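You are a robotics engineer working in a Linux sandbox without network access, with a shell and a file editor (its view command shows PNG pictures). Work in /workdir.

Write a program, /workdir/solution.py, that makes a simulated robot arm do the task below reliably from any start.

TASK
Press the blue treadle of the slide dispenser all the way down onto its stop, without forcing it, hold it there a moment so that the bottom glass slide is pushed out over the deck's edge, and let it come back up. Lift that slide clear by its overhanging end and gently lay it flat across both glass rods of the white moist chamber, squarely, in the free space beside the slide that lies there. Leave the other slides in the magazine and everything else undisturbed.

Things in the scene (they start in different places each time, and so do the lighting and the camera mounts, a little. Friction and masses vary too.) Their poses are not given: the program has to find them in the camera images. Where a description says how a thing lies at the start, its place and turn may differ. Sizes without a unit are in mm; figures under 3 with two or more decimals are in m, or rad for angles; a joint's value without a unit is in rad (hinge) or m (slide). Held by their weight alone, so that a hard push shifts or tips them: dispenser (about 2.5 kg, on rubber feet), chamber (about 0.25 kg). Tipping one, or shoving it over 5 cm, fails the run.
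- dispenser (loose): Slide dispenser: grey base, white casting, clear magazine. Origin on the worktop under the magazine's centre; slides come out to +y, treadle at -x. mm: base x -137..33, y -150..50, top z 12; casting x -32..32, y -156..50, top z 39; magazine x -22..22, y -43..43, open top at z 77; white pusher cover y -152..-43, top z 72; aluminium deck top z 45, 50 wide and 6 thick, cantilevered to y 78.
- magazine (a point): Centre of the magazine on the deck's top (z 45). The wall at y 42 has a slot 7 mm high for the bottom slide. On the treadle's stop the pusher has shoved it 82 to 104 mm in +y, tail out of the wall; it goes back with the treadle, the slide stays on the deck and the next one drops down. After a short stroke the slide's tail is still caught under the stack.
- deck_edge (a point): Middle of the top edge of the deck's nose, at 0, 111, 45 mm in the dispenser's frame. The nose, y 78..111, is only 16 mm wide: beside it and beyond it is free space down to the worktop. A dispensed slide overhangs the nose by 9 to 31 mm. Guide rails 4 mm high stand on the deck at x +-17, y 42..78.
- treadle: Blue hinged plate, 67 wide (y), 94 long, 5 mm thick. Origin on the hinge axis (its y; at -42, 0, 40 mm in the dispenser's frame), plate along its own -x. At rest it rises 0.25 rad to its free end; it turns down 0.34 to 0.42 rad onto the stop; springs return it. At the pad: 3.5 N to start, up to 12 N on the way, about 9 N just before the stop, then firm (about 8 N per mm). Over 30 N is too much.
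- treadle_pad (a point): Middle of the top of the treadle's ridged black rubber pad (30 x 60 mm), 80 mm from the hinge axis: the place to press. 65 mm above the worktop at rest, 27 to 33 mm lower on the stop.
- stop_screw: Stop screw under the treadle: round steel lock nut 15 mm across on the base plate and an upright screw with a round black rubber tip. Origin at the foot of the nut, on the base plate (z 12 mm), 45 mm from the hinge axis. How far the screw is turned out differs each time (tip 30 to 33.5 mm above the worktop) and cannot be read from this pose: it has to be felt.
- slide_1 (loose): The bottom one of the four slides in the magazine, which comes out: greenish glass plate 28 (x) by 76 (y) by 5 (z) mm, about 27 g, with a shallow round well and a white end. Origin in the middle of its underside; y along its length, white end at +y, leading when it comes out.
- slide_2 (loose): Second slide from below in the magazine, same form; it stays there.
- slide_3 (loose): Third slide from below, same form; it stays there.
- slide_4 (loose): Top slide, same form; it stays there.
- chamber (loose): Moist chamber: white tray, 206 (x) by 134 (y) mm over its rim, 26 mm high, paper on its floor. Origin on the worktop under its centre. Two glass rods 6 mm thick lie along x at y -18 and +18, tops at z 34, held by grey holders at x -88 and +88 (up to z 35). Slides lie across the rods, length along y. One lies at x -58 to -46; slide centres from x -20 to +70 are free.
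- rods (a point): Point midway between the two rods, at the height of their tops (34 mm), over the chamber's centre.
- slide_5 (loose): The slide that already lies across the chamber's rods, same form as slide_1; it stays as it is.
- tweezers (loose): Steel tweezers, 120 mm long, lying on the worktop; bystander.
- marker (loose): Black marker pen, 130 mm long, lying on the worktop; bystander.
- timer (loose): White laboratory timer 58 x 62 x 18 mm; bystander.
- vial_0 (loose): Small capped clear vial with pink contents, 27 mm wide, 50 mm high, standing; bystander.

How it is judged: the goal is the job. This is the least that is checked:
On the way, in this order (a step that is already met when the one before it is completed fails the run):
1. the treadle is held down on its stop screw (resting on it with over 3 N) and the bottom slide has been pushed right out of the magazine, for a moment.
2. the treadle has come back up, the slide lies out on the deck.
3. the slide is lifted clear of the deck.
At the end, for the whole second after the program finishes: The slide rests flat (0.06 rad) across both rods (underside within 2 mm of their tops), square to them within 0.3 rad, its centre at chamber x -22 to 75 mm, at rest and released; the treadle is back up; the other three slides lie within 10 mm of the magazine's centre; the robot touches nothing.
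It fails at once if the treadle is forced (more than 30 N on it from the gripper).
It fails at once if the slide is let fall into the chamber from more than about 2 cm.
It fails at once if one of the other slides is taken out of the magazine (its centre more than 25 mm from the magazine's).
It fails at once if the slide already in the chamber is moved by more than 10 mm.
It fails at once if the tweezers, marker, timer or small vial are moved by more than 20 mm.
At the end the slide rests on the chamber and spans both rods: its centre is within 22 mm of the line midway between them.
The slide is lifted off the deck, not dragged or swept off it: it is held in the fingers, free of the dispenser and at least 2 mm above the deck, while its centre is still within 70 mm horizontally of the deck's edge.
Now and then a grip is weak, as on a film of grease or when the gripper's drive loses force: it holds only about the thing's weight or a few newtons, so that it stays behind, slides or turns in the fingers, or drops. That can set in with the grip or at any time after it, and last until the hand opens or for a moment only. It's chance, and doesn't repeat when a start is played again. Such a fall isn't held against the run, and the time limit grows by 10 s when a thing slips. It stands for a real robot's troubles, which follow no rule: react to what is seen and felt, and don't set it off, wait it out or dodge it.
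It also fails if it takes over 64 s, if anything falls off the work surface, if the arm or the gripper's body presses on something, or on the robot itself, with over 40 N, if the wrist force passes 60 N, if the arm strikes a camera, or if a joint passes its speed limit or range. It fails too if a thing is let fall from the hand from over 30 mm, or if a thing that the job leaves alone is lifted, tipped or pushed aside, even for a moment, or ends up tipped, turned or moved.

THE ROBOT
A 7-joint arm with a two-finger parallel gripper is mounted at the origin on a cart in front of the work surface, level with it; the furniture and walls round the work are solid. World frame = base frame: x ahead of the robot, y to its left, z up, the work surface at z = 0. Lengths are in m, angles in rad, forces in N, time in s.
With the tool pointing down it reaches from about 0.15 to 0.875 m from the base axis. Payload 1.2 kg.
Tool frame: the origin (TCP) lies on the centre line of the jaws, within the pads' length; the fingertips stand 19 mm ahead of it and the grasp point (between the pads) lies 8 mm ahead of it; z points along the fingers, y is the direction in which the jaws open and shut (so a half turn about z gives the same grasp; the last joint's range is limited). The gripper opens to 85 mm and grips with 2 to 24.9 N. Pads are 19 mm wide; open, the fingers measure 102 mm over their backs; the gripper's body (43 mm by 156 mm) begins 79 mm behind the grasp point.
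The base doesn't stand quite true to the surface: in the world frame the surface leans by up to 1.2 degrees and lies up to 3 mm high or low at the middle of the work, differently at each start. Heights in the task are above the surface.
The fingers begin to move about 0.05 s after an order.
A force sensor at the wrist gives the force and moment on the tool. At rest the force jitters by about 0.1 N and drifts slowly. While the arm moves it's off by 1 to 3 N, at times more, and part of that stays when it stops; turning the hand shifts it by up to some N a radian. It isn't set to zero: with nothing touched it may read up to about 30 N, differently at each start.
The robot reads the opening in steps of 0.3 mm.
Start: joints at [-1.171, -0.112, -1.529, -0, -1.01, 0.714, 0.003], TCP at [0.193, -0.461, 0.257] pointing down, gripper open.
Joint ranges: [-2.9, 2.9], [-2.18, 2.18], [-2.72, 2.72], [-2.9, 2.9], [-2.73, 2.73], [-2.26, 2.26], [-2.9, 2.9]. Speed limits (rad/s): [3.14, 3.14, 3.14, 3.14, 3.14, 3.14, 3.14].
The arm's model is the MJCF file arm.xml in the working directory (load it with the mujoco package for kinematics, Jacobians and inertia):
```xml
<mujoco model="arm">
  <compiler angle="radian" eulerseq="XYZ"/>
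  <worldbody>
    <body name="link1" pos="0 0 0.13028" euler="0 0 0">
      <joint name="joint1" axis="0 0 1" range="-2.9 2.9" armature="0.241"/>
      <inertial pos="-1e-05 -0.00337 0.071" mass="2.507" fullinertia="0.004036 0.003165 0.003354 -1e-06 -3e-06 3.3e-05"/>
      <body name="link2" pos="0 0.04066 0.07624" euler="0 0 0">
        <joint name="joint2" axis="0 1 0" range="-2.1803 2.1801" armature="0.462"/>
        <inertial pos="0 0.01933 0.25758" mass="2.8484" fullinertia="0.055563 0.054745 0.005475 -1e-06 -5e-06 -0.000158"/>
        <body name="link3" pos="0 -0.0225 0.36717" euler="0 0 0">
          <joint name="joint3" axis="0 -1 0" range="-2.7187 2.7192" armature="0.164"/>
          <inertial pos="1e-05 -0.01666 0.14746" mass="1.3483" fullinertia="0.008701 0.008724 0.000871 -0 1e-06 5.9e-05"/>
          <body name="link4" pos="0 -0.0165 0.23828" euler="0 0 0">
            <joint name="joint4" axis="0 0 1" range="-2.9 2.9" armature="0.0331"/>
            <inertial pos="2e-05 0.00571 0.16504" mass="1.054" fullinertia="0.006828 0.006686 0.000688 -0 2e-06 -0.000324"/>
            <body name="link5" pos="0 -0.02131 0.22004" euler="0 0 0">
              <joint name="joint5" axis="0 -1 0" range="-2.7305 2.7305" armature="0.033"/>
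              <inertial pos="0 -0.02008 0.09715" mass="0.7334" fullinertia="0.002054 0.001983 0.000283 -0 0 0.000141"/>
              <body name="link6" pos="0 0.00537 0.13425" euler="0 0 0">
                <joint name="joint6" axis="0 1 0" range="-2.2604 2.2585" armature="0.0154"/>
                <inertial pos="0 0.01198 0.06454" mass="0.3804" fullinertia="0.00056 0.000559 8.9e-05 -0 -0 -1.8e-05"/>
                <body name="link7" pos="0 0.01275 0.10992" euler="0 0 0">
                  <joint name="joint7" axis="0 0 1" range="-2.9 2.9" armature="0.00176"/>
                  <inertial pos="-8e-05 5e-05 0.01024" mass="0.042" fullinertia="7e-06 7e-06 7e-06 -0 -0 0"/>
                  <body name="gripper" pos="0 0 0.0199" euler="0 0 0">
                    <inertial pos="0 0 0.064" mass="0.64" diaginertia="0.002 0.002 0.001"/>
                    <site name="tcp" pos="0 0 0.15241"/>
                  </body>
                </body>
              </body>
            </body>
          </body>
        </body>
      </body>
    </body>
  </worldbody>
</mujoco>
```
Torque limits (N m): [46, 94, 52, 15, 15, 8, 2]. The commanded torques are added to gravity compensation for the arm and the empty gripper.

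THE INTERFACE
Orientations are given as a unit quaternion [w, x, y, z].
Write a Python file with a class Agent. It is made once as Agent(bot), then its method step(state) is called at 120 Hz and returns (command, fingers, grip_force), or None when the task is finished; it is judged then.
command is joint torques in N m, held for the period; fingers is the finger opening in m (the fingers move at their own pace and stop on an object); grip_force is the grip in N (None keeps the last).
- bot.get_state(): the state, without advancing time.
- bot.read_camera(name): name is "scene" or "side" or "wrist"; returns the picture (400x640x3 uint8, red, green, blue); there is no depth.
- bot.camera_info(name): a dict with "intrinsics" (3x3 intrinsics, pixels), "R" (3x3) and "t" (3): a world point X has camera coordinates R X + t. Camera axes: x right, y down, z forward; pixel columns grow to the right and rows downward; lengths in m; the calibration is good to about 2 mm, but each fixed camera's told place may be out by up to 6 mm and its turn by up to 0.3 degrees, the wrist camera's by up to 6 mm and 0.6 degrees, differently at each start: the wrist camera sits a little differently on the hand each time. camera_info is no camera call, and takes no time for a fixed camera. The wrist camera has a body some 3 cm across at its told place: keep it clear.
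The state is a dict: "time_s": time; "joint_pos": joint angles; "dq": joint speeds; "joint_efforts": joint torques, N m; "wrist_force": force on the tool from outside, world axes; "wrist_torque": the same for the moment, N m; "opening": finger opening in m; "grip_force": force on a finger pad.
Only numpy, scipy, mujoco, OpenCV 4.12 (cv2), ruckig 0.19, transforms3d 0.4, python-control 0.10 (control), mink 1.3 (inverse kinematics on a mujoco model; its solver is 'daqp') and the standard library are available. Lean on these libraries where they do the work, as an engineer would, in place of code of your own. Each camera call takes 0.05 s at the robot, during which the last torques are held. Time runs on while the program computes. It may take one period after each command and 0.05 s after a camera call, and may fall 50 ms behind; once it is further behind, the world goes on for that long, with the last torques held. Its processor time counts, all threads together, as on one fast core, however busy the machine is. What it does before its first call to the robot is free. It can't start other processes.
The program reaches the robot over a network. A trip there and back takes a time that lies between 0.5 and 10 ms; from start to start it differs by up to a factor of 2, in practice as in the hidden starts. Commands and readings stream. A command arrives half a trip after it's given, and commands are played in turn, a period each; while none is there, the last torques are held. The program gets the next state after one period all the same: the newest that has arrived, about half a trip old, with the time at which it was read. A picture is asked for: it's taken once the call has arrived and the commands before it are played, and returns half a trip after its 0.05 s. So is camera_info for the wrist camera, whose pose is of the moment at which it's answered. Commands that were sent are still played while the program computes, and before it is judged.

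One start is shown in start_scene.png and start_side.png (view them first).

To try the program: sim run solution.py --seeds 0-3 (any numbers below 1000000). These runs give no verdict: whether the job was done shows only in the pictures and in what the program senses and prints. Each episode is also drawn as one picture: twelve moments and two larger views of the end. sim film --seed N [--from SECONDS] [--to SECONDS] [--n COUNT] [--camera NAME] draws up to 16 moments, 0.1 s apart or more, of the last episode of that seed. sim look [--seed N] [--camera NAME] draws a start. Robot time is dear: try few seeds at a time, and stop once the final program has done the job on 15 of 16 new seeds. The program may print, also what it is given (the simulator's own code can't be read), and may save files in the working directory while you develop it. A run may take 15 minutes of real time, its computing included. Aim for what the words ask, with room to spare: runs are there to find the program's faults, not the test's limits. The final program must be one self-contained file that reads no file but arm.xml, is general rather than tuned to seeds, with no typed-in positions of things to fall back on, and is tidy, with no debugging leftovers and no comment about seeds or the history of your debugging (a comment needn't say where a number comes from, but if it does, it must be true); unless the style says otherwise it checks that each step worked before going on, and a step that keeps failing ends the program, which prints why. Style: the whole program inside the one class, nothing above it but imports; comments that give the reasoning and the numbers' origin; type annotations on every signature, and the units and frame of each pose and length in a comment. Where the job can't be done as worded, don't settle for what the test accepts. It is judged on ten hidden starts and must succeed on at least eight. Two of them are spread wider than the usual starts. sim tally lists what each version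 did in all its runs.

```bash
cd /workdir; ls -la; sim --help; nproc; python -c "import sys; print(sys.version)"; pip list 2>/dev/null
```

View /workdir/start_scene.png

View /workdir/start_side.png

```text
total 668
drwxr-xr-x  3 agent agent   4096 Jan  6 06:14 .
drwxr-xr-x 23 root  root    4096 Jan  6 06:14 ..
-rw-r--r--  1 agent agent   2393 Jan  1  1970 arm.xml
drwxr-xr-x  2 agent agent   4096 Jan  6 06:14 pics
-rw-r--r--  1 agent agent 336308 Jan  1  1970 start_scene.png
-rw-r--r--  1 agent agent 323716 Jan  1  1970 start_side.png
usage: sim [-h] {run,look,film,tally} ...

positional arguments:
  {run,look,film,tally}

options:
  -h, --help            show this help message and exit
4
3.13.15 (main, Aug  5 2026, 12:25:43) [GCC 15.3.0]
```

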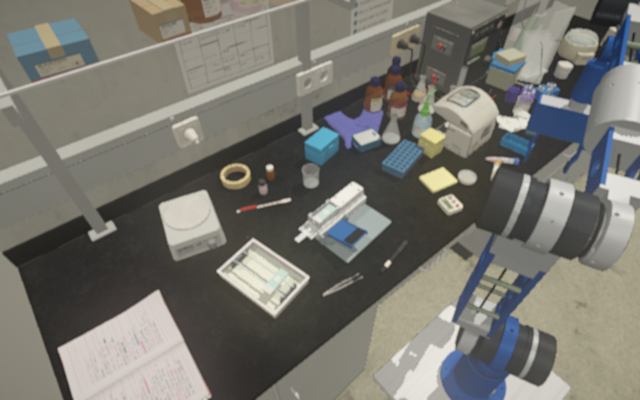

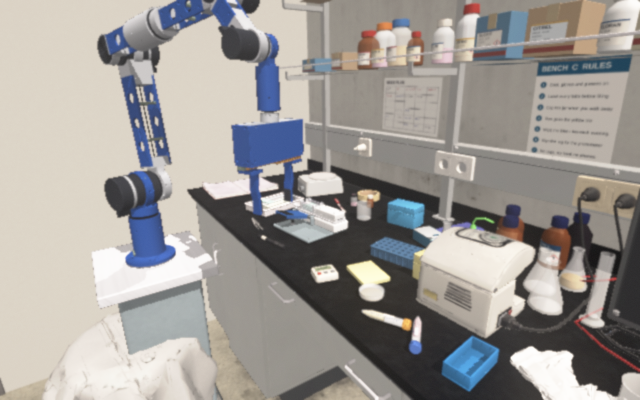

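```bash
cd /workdir; sim run --help; sim look --help; sim film --help; sim tally; ls pics; cat arm.xml | head -5; for s in 0 1 2 3 4 5; do sim look --seed $s --camera scene; done; sim look --seed 0 --camera wrist; python -c "import matplotlib" ; python -c "import PIL"
```

```text
usage: sim run [-h] [--seeds SEEDS] [--film] program

positional arguments:
  program

options:
  -h, --help     show this help message and exit
  --seeds SEEDS
  --film
usage: sim look [-h] [--seed SEED] [--camera CAMERA]

options:
  -h, --help       show this help message and exit
  --seed SEED
  --camera CAMERA
usage: sim film [-h] [--seed SEED] [--from START] [--to STOP] [--n N]
                [--camera CAMERA]

options:
  -h, --help       show this help message and exit
  --seed SEED
  --from START
  --to STOP
  --n N
  --camera CAMERA
no runs yet
<mujoco model="arm">
  <compiler angle="radian" eulerseq="XYZ"/>
  <worldbody>
    <body name="link1" pos="0 0 0.13028" euler="0 0 0">
      <joint name="joint1" axis="0 0 1" range="-2.9 2.9" armature="0.241"/>
picture: /workdir/pics/look_1.png
picture: /workdir/pics/look_2.png
picture: /workdir/pics/look_3.png
picture: /workdir/pics/look_4.png
picture: /workdir/pics/look_5.png
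picture: /workdir/pics/look_6.png
picture: /workdir/pics/look_7.png
```

```bash
cd /workdir; for s in 6 7 8 9 10 11; do sim look --seed $s --camera scene; done; python -c "
import cv2,numpy as np
ims=[cv2.imread(f'pics/look_{i}.png') for i in [1,2,3,4,5,6,8,9,10,11,12,13]]
print(ims[0].shape)
cv2.imwrite('m.png',np.vstack([np.hstack(ims[i:i+3]) for i in range(0,12,3)]))"
```

View /workdir/m.png

View /workdir/pics/look_7.png

```text
picture: /workdir/pics/look_8.png
picture: /workdir/pics/look_9.png
picture: /workdir/pics/look_10.png
picture: /workdir/pics/look_11.png
picture: /workdir/pics/look_12.png
picture: /workdir/pics/look_13.png
(400, 640, 3)
```

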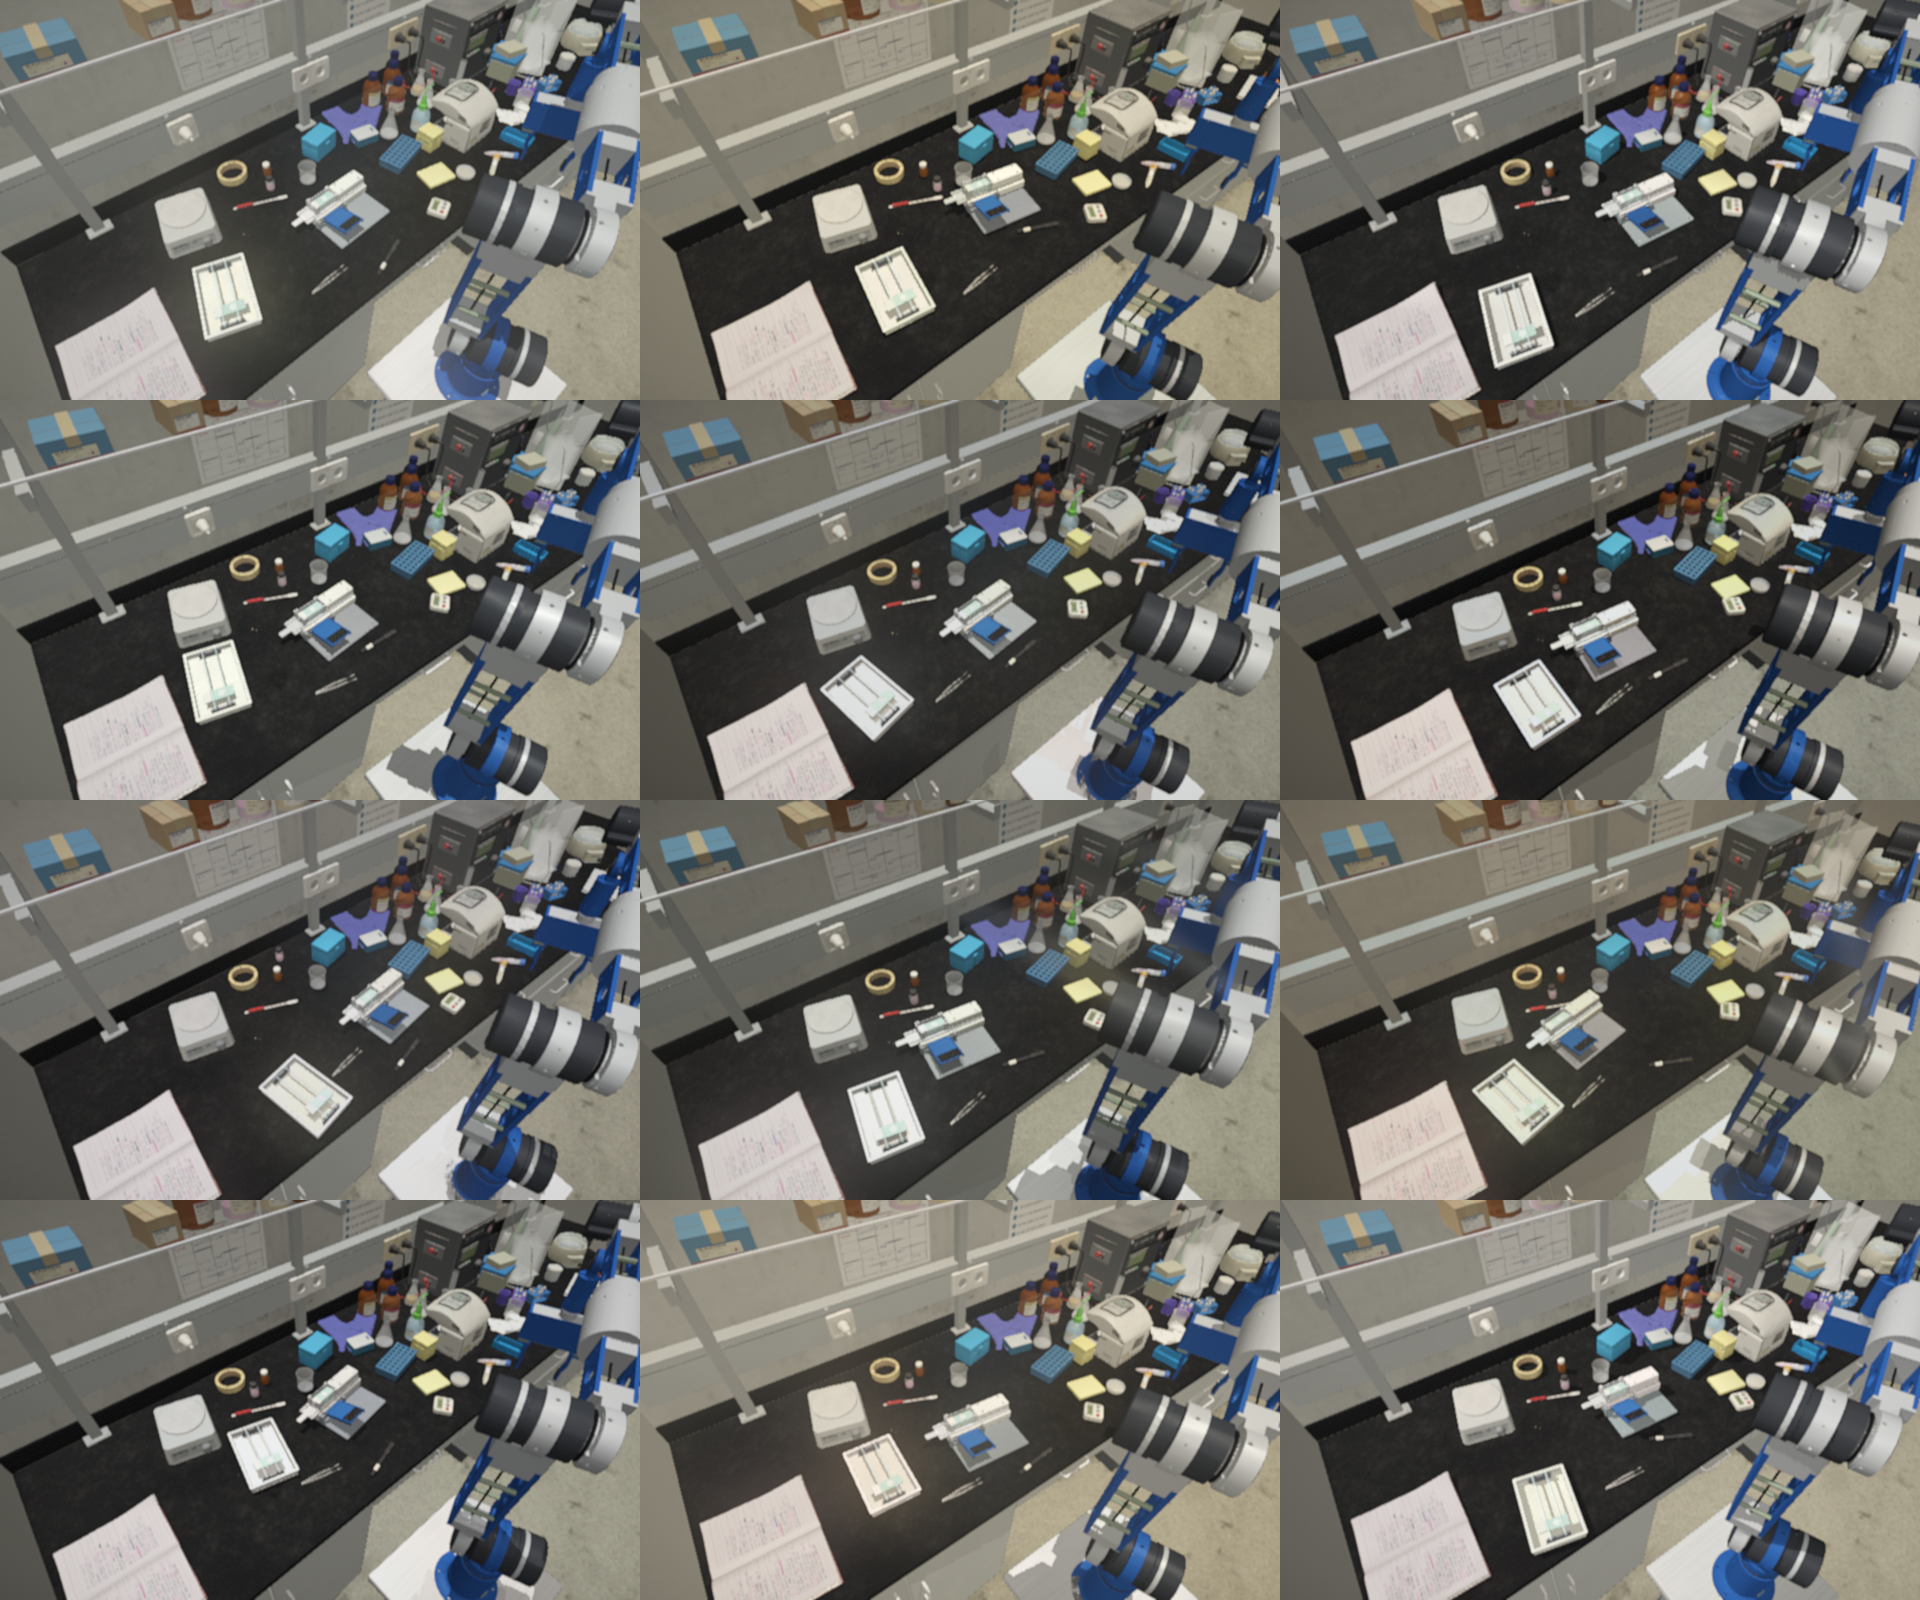

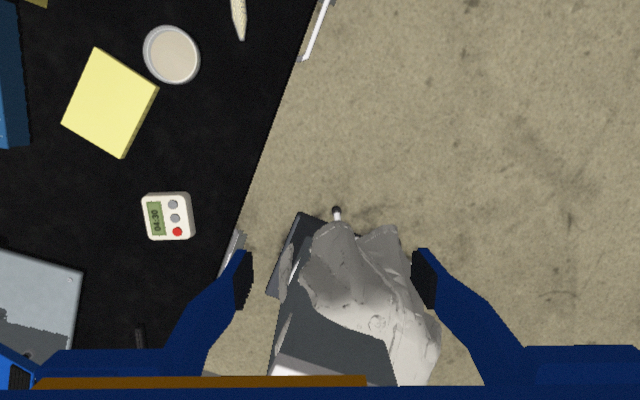

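```bash
cd /workdir; mkdir -p d; cat > p0.py <<'E'
import numpy as np, mujoco, cv2
np.set_printoptions(precision=4,suppress=True,linewidth=150)
class Agent:
    def __init__(s,bot):
        s.bot=bot
        m=mujoco.MjModel.from_xml_path('arm.xml'); d=mujoco.MjData(m)
        st=bot.get_state(); print(st)
        d.qpos[:]=st['joint_pos']; mujoco.mj_forward(m,d)
        p=d.site_xpos[0]; R=d.site_xmat[0].reshape(3,3); print(p,R)
        for c in ['scene','side','wrist']:
            i=bot.camera_info(c); print(c,i); Rc=np.array(i['R']); C=-Rc.T@np.array(i['t']); print('C',C)
        print('cam in tool',R.T@(C-p),'\n',R.T@Rc.T)
        s.n=0
    def step(s,st):
        s.n+=1
        if s.n<5 or s.n>58: print(st)
        if s.n>60: return None
        return np.zeros(7),0.085,None
E
sim run p0.py --seeds 0-1
```

```text
seed 0: ran (1.82 s)
  peaks (forces smoothed over 0.04 s; joint_speed as a share of its limit): {'wrist_N': 0.64, 'joint_speed': 0.05}
  printed:
    {'time_s': 0.0, 'joint_pos': array([-1.169 , -0.1079, -1.5337,  0.0029, -1.0155,  0.7148,  0.0034]), 'dq': array([-0.0024, -0.001 , -0.002 , -0.0001,  0.0011,  0.0037,  0.0004]), 'joint_efforts': array([ -0.0691, -12.6952,  15.2741,  -0.2793,   1.2899,   0.0132,   0.007 ]), 'wrist_force': array([  7.4734,  14.5617, -24.4035]), 'wrist_torque': array([ 0.5094, -0.4935, -0.1412]), 'grip_force': 0.0, 'opening': 0.084688}
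    [ 0.1937 -0.457   0.2529] [[-0.3883  0.9215 -0.003 ]
     [ 0.9214  0.3883  0.0144]
     [ 0.0145  0.0028 -0.9999]]
    scene {'intrinsics': array([[388.0133,   0.    , 325.5389],
           [  0.    , 388.0133, 207.0899],
           [  0.    ,   0.    ,   1.    ]]), 'R': array([[-0.6357, -0.7715, -0.0268],
           [-0.5794,  0.4998, -0.6438],
           [ 0.5101, -0.3937, -0.7647]]), 't': array([0.3082, 0.3776, 0.8687])}
    C [-0.0284  0.3911  0.9157]
    side {'intrinsics': array([[366.1487,   0.    , 314.635 ],
           [  0.    , 366.1487, 201.3757],
           [  0.    ,   0.    ,   1.    ]]), 'R': array([[ 0.8394, -0.5428, -0.029 ],
           [-0.1811, -0.2289, -0.9564],
           [ 0.5125,  0.8081, -0.2905]]), 't': array([-0.4854,  0.1601,  1.0845])}
    C [-0.1194 -1.1031  0.454 ]
    wrist {'intrinsics': array([[306.0394,   0.    , 320.2863],
           [  0.    , 306.0394, 203.0662],
           [  0.    ,   0.    ,   1.    ]]), 'R': array([[-0.9215, -0.3885, -0.0032],
           [-0.3737,  0.8841,  0.2804],
           [-0.1061,  0.2596, -0.9599]]), 't': array([0.006 , 0.4383, 0.5277])}
    C [ 0.2253 -0.5222  0.3837]
    cam in tool [-0.0704  0.0042 -0.1318] 
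     [[-0.0002  0.9638  0.2665]
     [-1.     -0.0003  0.0003]
     [ 0.0004 -0.2665  0.9638]]
    {'time_s': 0.0083, 'joint_pos': array([-1.169 , -0.1079, -1.5337,  0.0029, -1.0155,  0.7145,  0.0034]), 'dq': array([-0.0006, -0.0004, -0.0006,  0.0018, -0.0039,  0.0007, -0.0002]), 'joint_efforts': array([ -0.0606, -12.7484,  15.3872,  -0.2749,   1.3685,   0.0059,   0.0147]), 'wrist_force': array([  7.3442,  14.4576, -24.1947]), 'wrist_torque': array([ 0.5067, -0.4975, -0.129 ]), 'grip_force': 0.0, 'opening': 0.084688}
    {'time_s': 0.0167, 'joint_pos': array([-1.1689, -0.1078, -1.5338,  0.0028, -1.0156,  0.714 ,  0.0034]), 'dq': array([ 0.0011, -0.0001,  0.0002, -0.0006,  0.002 , -0.0011, -0.0005]), 'joint_efforts': array([ -0.0574, -12.7438,  15.3898,  -0.2665,   1.3661,  -0.0058,  -0.0019]), 'wrist_force': array([  7.5516,  14.3644, -24.4174]), 'wrist_torque': array([ 0.5086, -0.4602, -0.1359]), 'grip_force': 0.0, 'opening': 0.084688}
    {'time_s': 0.025, 'joint_pos': array([-1.1689, -0.1078, -1.5339,  0.0028, -1.0158,  0.7133,  0.0034]), 'dq': array([ 0.0024,  0.0012, -0.0016, -0.0008,  0.0025, -0.0003,  0.0005]), 'joint_efforts': array([ -0.064 , -12.7379,  15.3926,  -0.2716,   1.36  ,   0.002 ,  -0.    ]), 'wrist_force': array([  7.5467,  14.344 , -24.6183]), 'wrist_torque': array([ 0.5029, -0.4766, -0.1274]), 'grip_force': 0.0, 'opening': 0.084688}
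    {'time_s': 0.0333, 'joint_pos': array([-1.1689, -0.1078, -1.5339,  0.0029, -1.016 ,  0.7127,  0.0034]), 'dq': array([ 0.0013,  0.0003, -0.0007, -0.0008,  0.0003,  0.0011,  0.0014]), 'joint_efforts': array([ -0.0674, -12.7575,  15.391 ,  -0.2682,   1.3578,   0.0156,  -0.007 ]), 'wrist_force': array([  7.7872,  14.3898, -25.062 ]), 'wrist_torque': array([ 0.496 , -0.4939, -0.1368]), 'grip_force': 0.0, 'opening': 0.084688}
    {'time_s': 0.4917, 'joint_pos': array([-1.168 , -0.1079, -1.5338,  0.0029, -1.0157,  0.7117,  0.0034]), 'dq': array([-0.0013, -0.0018,  0.0018,  0.0008,  0.0001,  0.0016,  0.0002]), 'joint_efforts': array([ -0.0689, -12.7501,  15.3902,  -0.2705,   1.3589,   0.0059,  -0.0031]), 'wrist_force': array([  7.2075,  14.4983, -24.8454]), 'wrist_torque': array([ 0.5083, -0.4763, -0.1179]), 'grip_force': 0.0, 'opening': 0.084688}
    {'time_s': 0.5, 'joint_pos': array([-1.168 , -0.1078, -1.5338,  0.0028, -1.0157,  0.7116,  0.0034]), 'dq': array([-0.0011,  0.0021, -0.0001,  0.0019,  0.0009,  0.0009, -0.0005]), 'joint_efforts': array([ -0.0518, -12.75  ,  15.3864,  -0.2591,   1.3743,   0.0011,  -0.0006]), 'wrist_force': array([  7.1875,  14.3294, -24.8078]), 'wrist_torque': array([ 0.5117, -0.4752, -0.1257]), 'grip_force': 0.0, 'opening': 0.084688}
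    {'time_s': 0.5083, 'joint_pos': array([-1.1679, -0.1078, -1.5338,  0.0029, -1.0158,  0.7115,  0.0034]), 'dq': array([-0.    ,  0.0006, -0.0012, -0.0001,  0.0013, -0.002 ,  0.0004]), 'joint_efforts': array([ -0.0639, -12.7446,  15.3846,  -0.2661,   1.3685,   0.0095,  -0.0002]), 'wrist_force': array([  7.0756,  14.4356, -25.0716]), 'wrist_torque': array([ 0.5026, -0.4737, -0.1475]), 'grip_force': 0.0, 'opening': 0.084688}
seed 1: ran (1.82 s)
  peaks (forces smoothed over 0.04 s; joint_speed as a share of its limit): {'wrist_N': 0.59, 'joint_speed': 0.05}
  printed:
    {'time_s': 0.0, 'joint_pos': array([-1.1738, -0.1079, -1.5337,  0.0029, -1.0156,  0.7149,  0.0028]), 'dq': array([-0.0021, -0.0001,  0.0026,  0.0021,  0.0014,  0.0019,  0.0011]), 'joint_efforts': array([  0.1948, -12.7873,  15.2819,  -0.217 ,   1.2811,   0.0283,   0.0069]), 'wrist_force': array([  2.2231, -13.7411,  -6.289 ]), 'wrist_torque': array([-0.1668, -0.033 , -0.0098]), 'grip_force': 0.0, 'opening': 0.084688}
    [ 0.1915 -0.4579  0.2529] [[-0.3844  0.9232 -0.0031]
     [ 0.923   0.3844  0.0146]
     [ 0.0147  0.0028 -0.9999]]
    scene {'intrinsics': array([[388.0133,   0.    , 325.5389],
           [  0.    , 388.0133, 207.0899],
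           [  0.    ,   0.    ,   1.    ]]), 'R': array([[-0.5938, -0.8046,  0.0062],
           [-0.6175,  0.4507, -0.6446],
           [ 0.5159, -0.3866, -0.7645]]), 't': array([0.3343, 0.4047, 0.8642])}
    C [0.0026 0.4207 0.9195]
    side {'intrinsics': array([[366.1487,   0.    , 314.635 ],
           [  0.    , 366.1487, 201.3757],
           [  0.    ,   0.    ,   1.    ]]), 'R': array([[ 0.8443, -0.5353, -0.0236],
           [-0.2011, -0.2758, -0.9399],
           [ 0.4967,  0.7984, -0.3405]]), 't': array([-0.4939,  0.148 ,  1.0884])}
    C [-0.0938 -1.0925  0.4981]
    wrist {'intrinsics': array([[306.0394,   0.    , 320.2863],
           [  0.    , 306.0394, 203.0662],
           [  0.    ,   0.    ,   1.    ]]), 'R': array([[-0.9231, -0.3846, -0.0032],
           [-0.37  ,  0.8857,  0.2806],
           [-0.1051,  0.2602, -0.9598]]), 't': array([0.0057, 0.4382, 0.5278])}
    C [ 0.2229 -0.5232  0.3836]
    cam in tool [-0.0704  0.0042 -0.1318] 
     [[-0.0002  0.9638  0.2665]
     [-1.     -0.0003  0.0004]
     [ 0.0004 -0.2665  0.9638]]
    {'time_s': 0.0083, 'joint_pos': array([-1.1739, -0.1079, -1.5338,  0.003 , -1.0157,  0.7144,  0.0029]), 'dq': array([-0.001 ,  0.0011, -0.0008, -0.    , -0.0008, -0.0005,  0.0006]), 'joint_efforts': array([  0.2038, -12.8419,  15.3885,  -0.2139,   1.3429,   0.0171,   0.0049]), 'wrist_force': array([  2.7123, -13.7883,  -6.6179]), 'wrist_torque': array([-0.1542, -0.0698, -0.0178]), 'grip_force': 0.0, 'opening': 0.084688}
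    {'time_s': 0.0167, 'joint_pos': array([-1.1739, -0.1078, -1.5338,  0.0028, -1.0157,  0.7139,  0.0029]), 'dq': array([ 0.0015, -0.0007, -0.0003, -0.0018, -0.0017, -0.0006, -0.0017]), 'joint_efforts': array([  0.2064, -12.8502,  15.3913,  -0.1976,   1.3418,   0.0138,   0.0074]), 'wrist_force': array([  2.4956, -14.1257,  -6.6968]), 'wrist_torque': array([-0.1553, -0.0492, -0.0178]), 'grip_force': 0.0, 'opening': 0.084688}
    {'time_s': 0.025, 'joint_pos': array([-1.1739, -0.1078, -1.5339,  0.0026, -1.0158,  0.7134,  0.0029]), 'dq': array([ 0.0002, -0.001 ,  0.0005, -0.0014, -0.0015,  0.001 ,  0.0016]), 'joint_efforts': array([  0.2009, -12.859 ,  15.374 ,  -0.1982,   1.3542,   0.0227,   0.0068]), 'wrist_force': array([  1.7347, -14.183 ,  -6.9931]), 'wrist_torque': array([-0.1958,  0.0188, -0.008 ]), 'grip_force': 0.0, 'opening': 0.084688}
    {'time_s': 0.0333, 'joint_pos': array([-1.174 , -0.1077, -1.5339,  0.0025, -1.0159,  0.7128,  0.0029]), 'dq': array([-0.0018, -0.0001,  0.001 , -0.0002,  0.0005, -0.0015,  0.001 ]), 'joint_efforts': array([  0.2027, -12.851 ,  15.3854,  -0.212 ,   1.3487,   0.0186,   0.0038]), 'wrist_force': array([  1.5034, -14.1923,  -6.8057]), 'wrist_torque': array([-0.203 ,  0.0198, -0.0078]), 'grip_force': 0.0, 'opening': 0.084688}
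    {'time_s': 0.4917, 'joint_pos': array([-1.1739, -0.1079, -1.5338,  0.0028, -1.0156,  0.7112,  0.0029]), 'dq': array([-0.0008, -0.0013,  0.001 ,  0.0012,  0.0002,  0.0011, -0.0007]), 'joint_efforts': array([  0.1999, -12.8581,  15.386 ,  -0.2131,   1.3612,   0.0135,   0.0056]), 'wrist_force': array([  2.2485, -13.6613,  -6.502 ]), 'wrist_torque': array([-0.1725, -0.0189, -0.0139]), 'grip_force': 0.0, 'opening': 0.084688}
    {'time_s': 0.5, 'joint_pos': array([-1.1739, -0.1078, -1.5338,  0.0029, -1.0156,  0.7112,  0.0029]), 'dq': array([ 0.0001, -0.0001,  0.0011, -0.0018, -0.    ,  0.0014, -0.0008]), 'joint_efforts': array([  0.1994, -12.8531,  15.3847,  -0.1977,   1.3494,   0.0057,   0.0028]), 'wrist_force': array([  2.4481, -13.4866,  -6.3713]), 'wrist_torque': array([-0.1782, -0.0343, -0.0078]), 'grip_force': 0.0, 'opening': 0.084688}
    {'time_s': 0.5083, 'joint_pos': array([-1.1739, -0.1078, -1.5338,  0.0029, -1.0156,  0.7112,  0.0029]), 'dq': array([ 0.0014, -0.0001, -0.0006,  0.0011, -0.0006, -0.0005, -0.002 ]), 'joint_efforts': array([  0.2041, -12.8506,  15.3819,  -0.2095,   1.3553,   0.0139,  -0.0023]), 'wrist_force': array([  2.419 , -13.2442,  -6.3375]), 'wrist_torque': array([-0.1762, -0.0469, -0.0126]), 'grip_force': 0.0, 'opening': 0.084688}
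seed 0 drawn, picture: /workdir/pics/film_2_0.png
seed 1 drawn, picture: /workdir/pics/film_2_1.png
2 run
```

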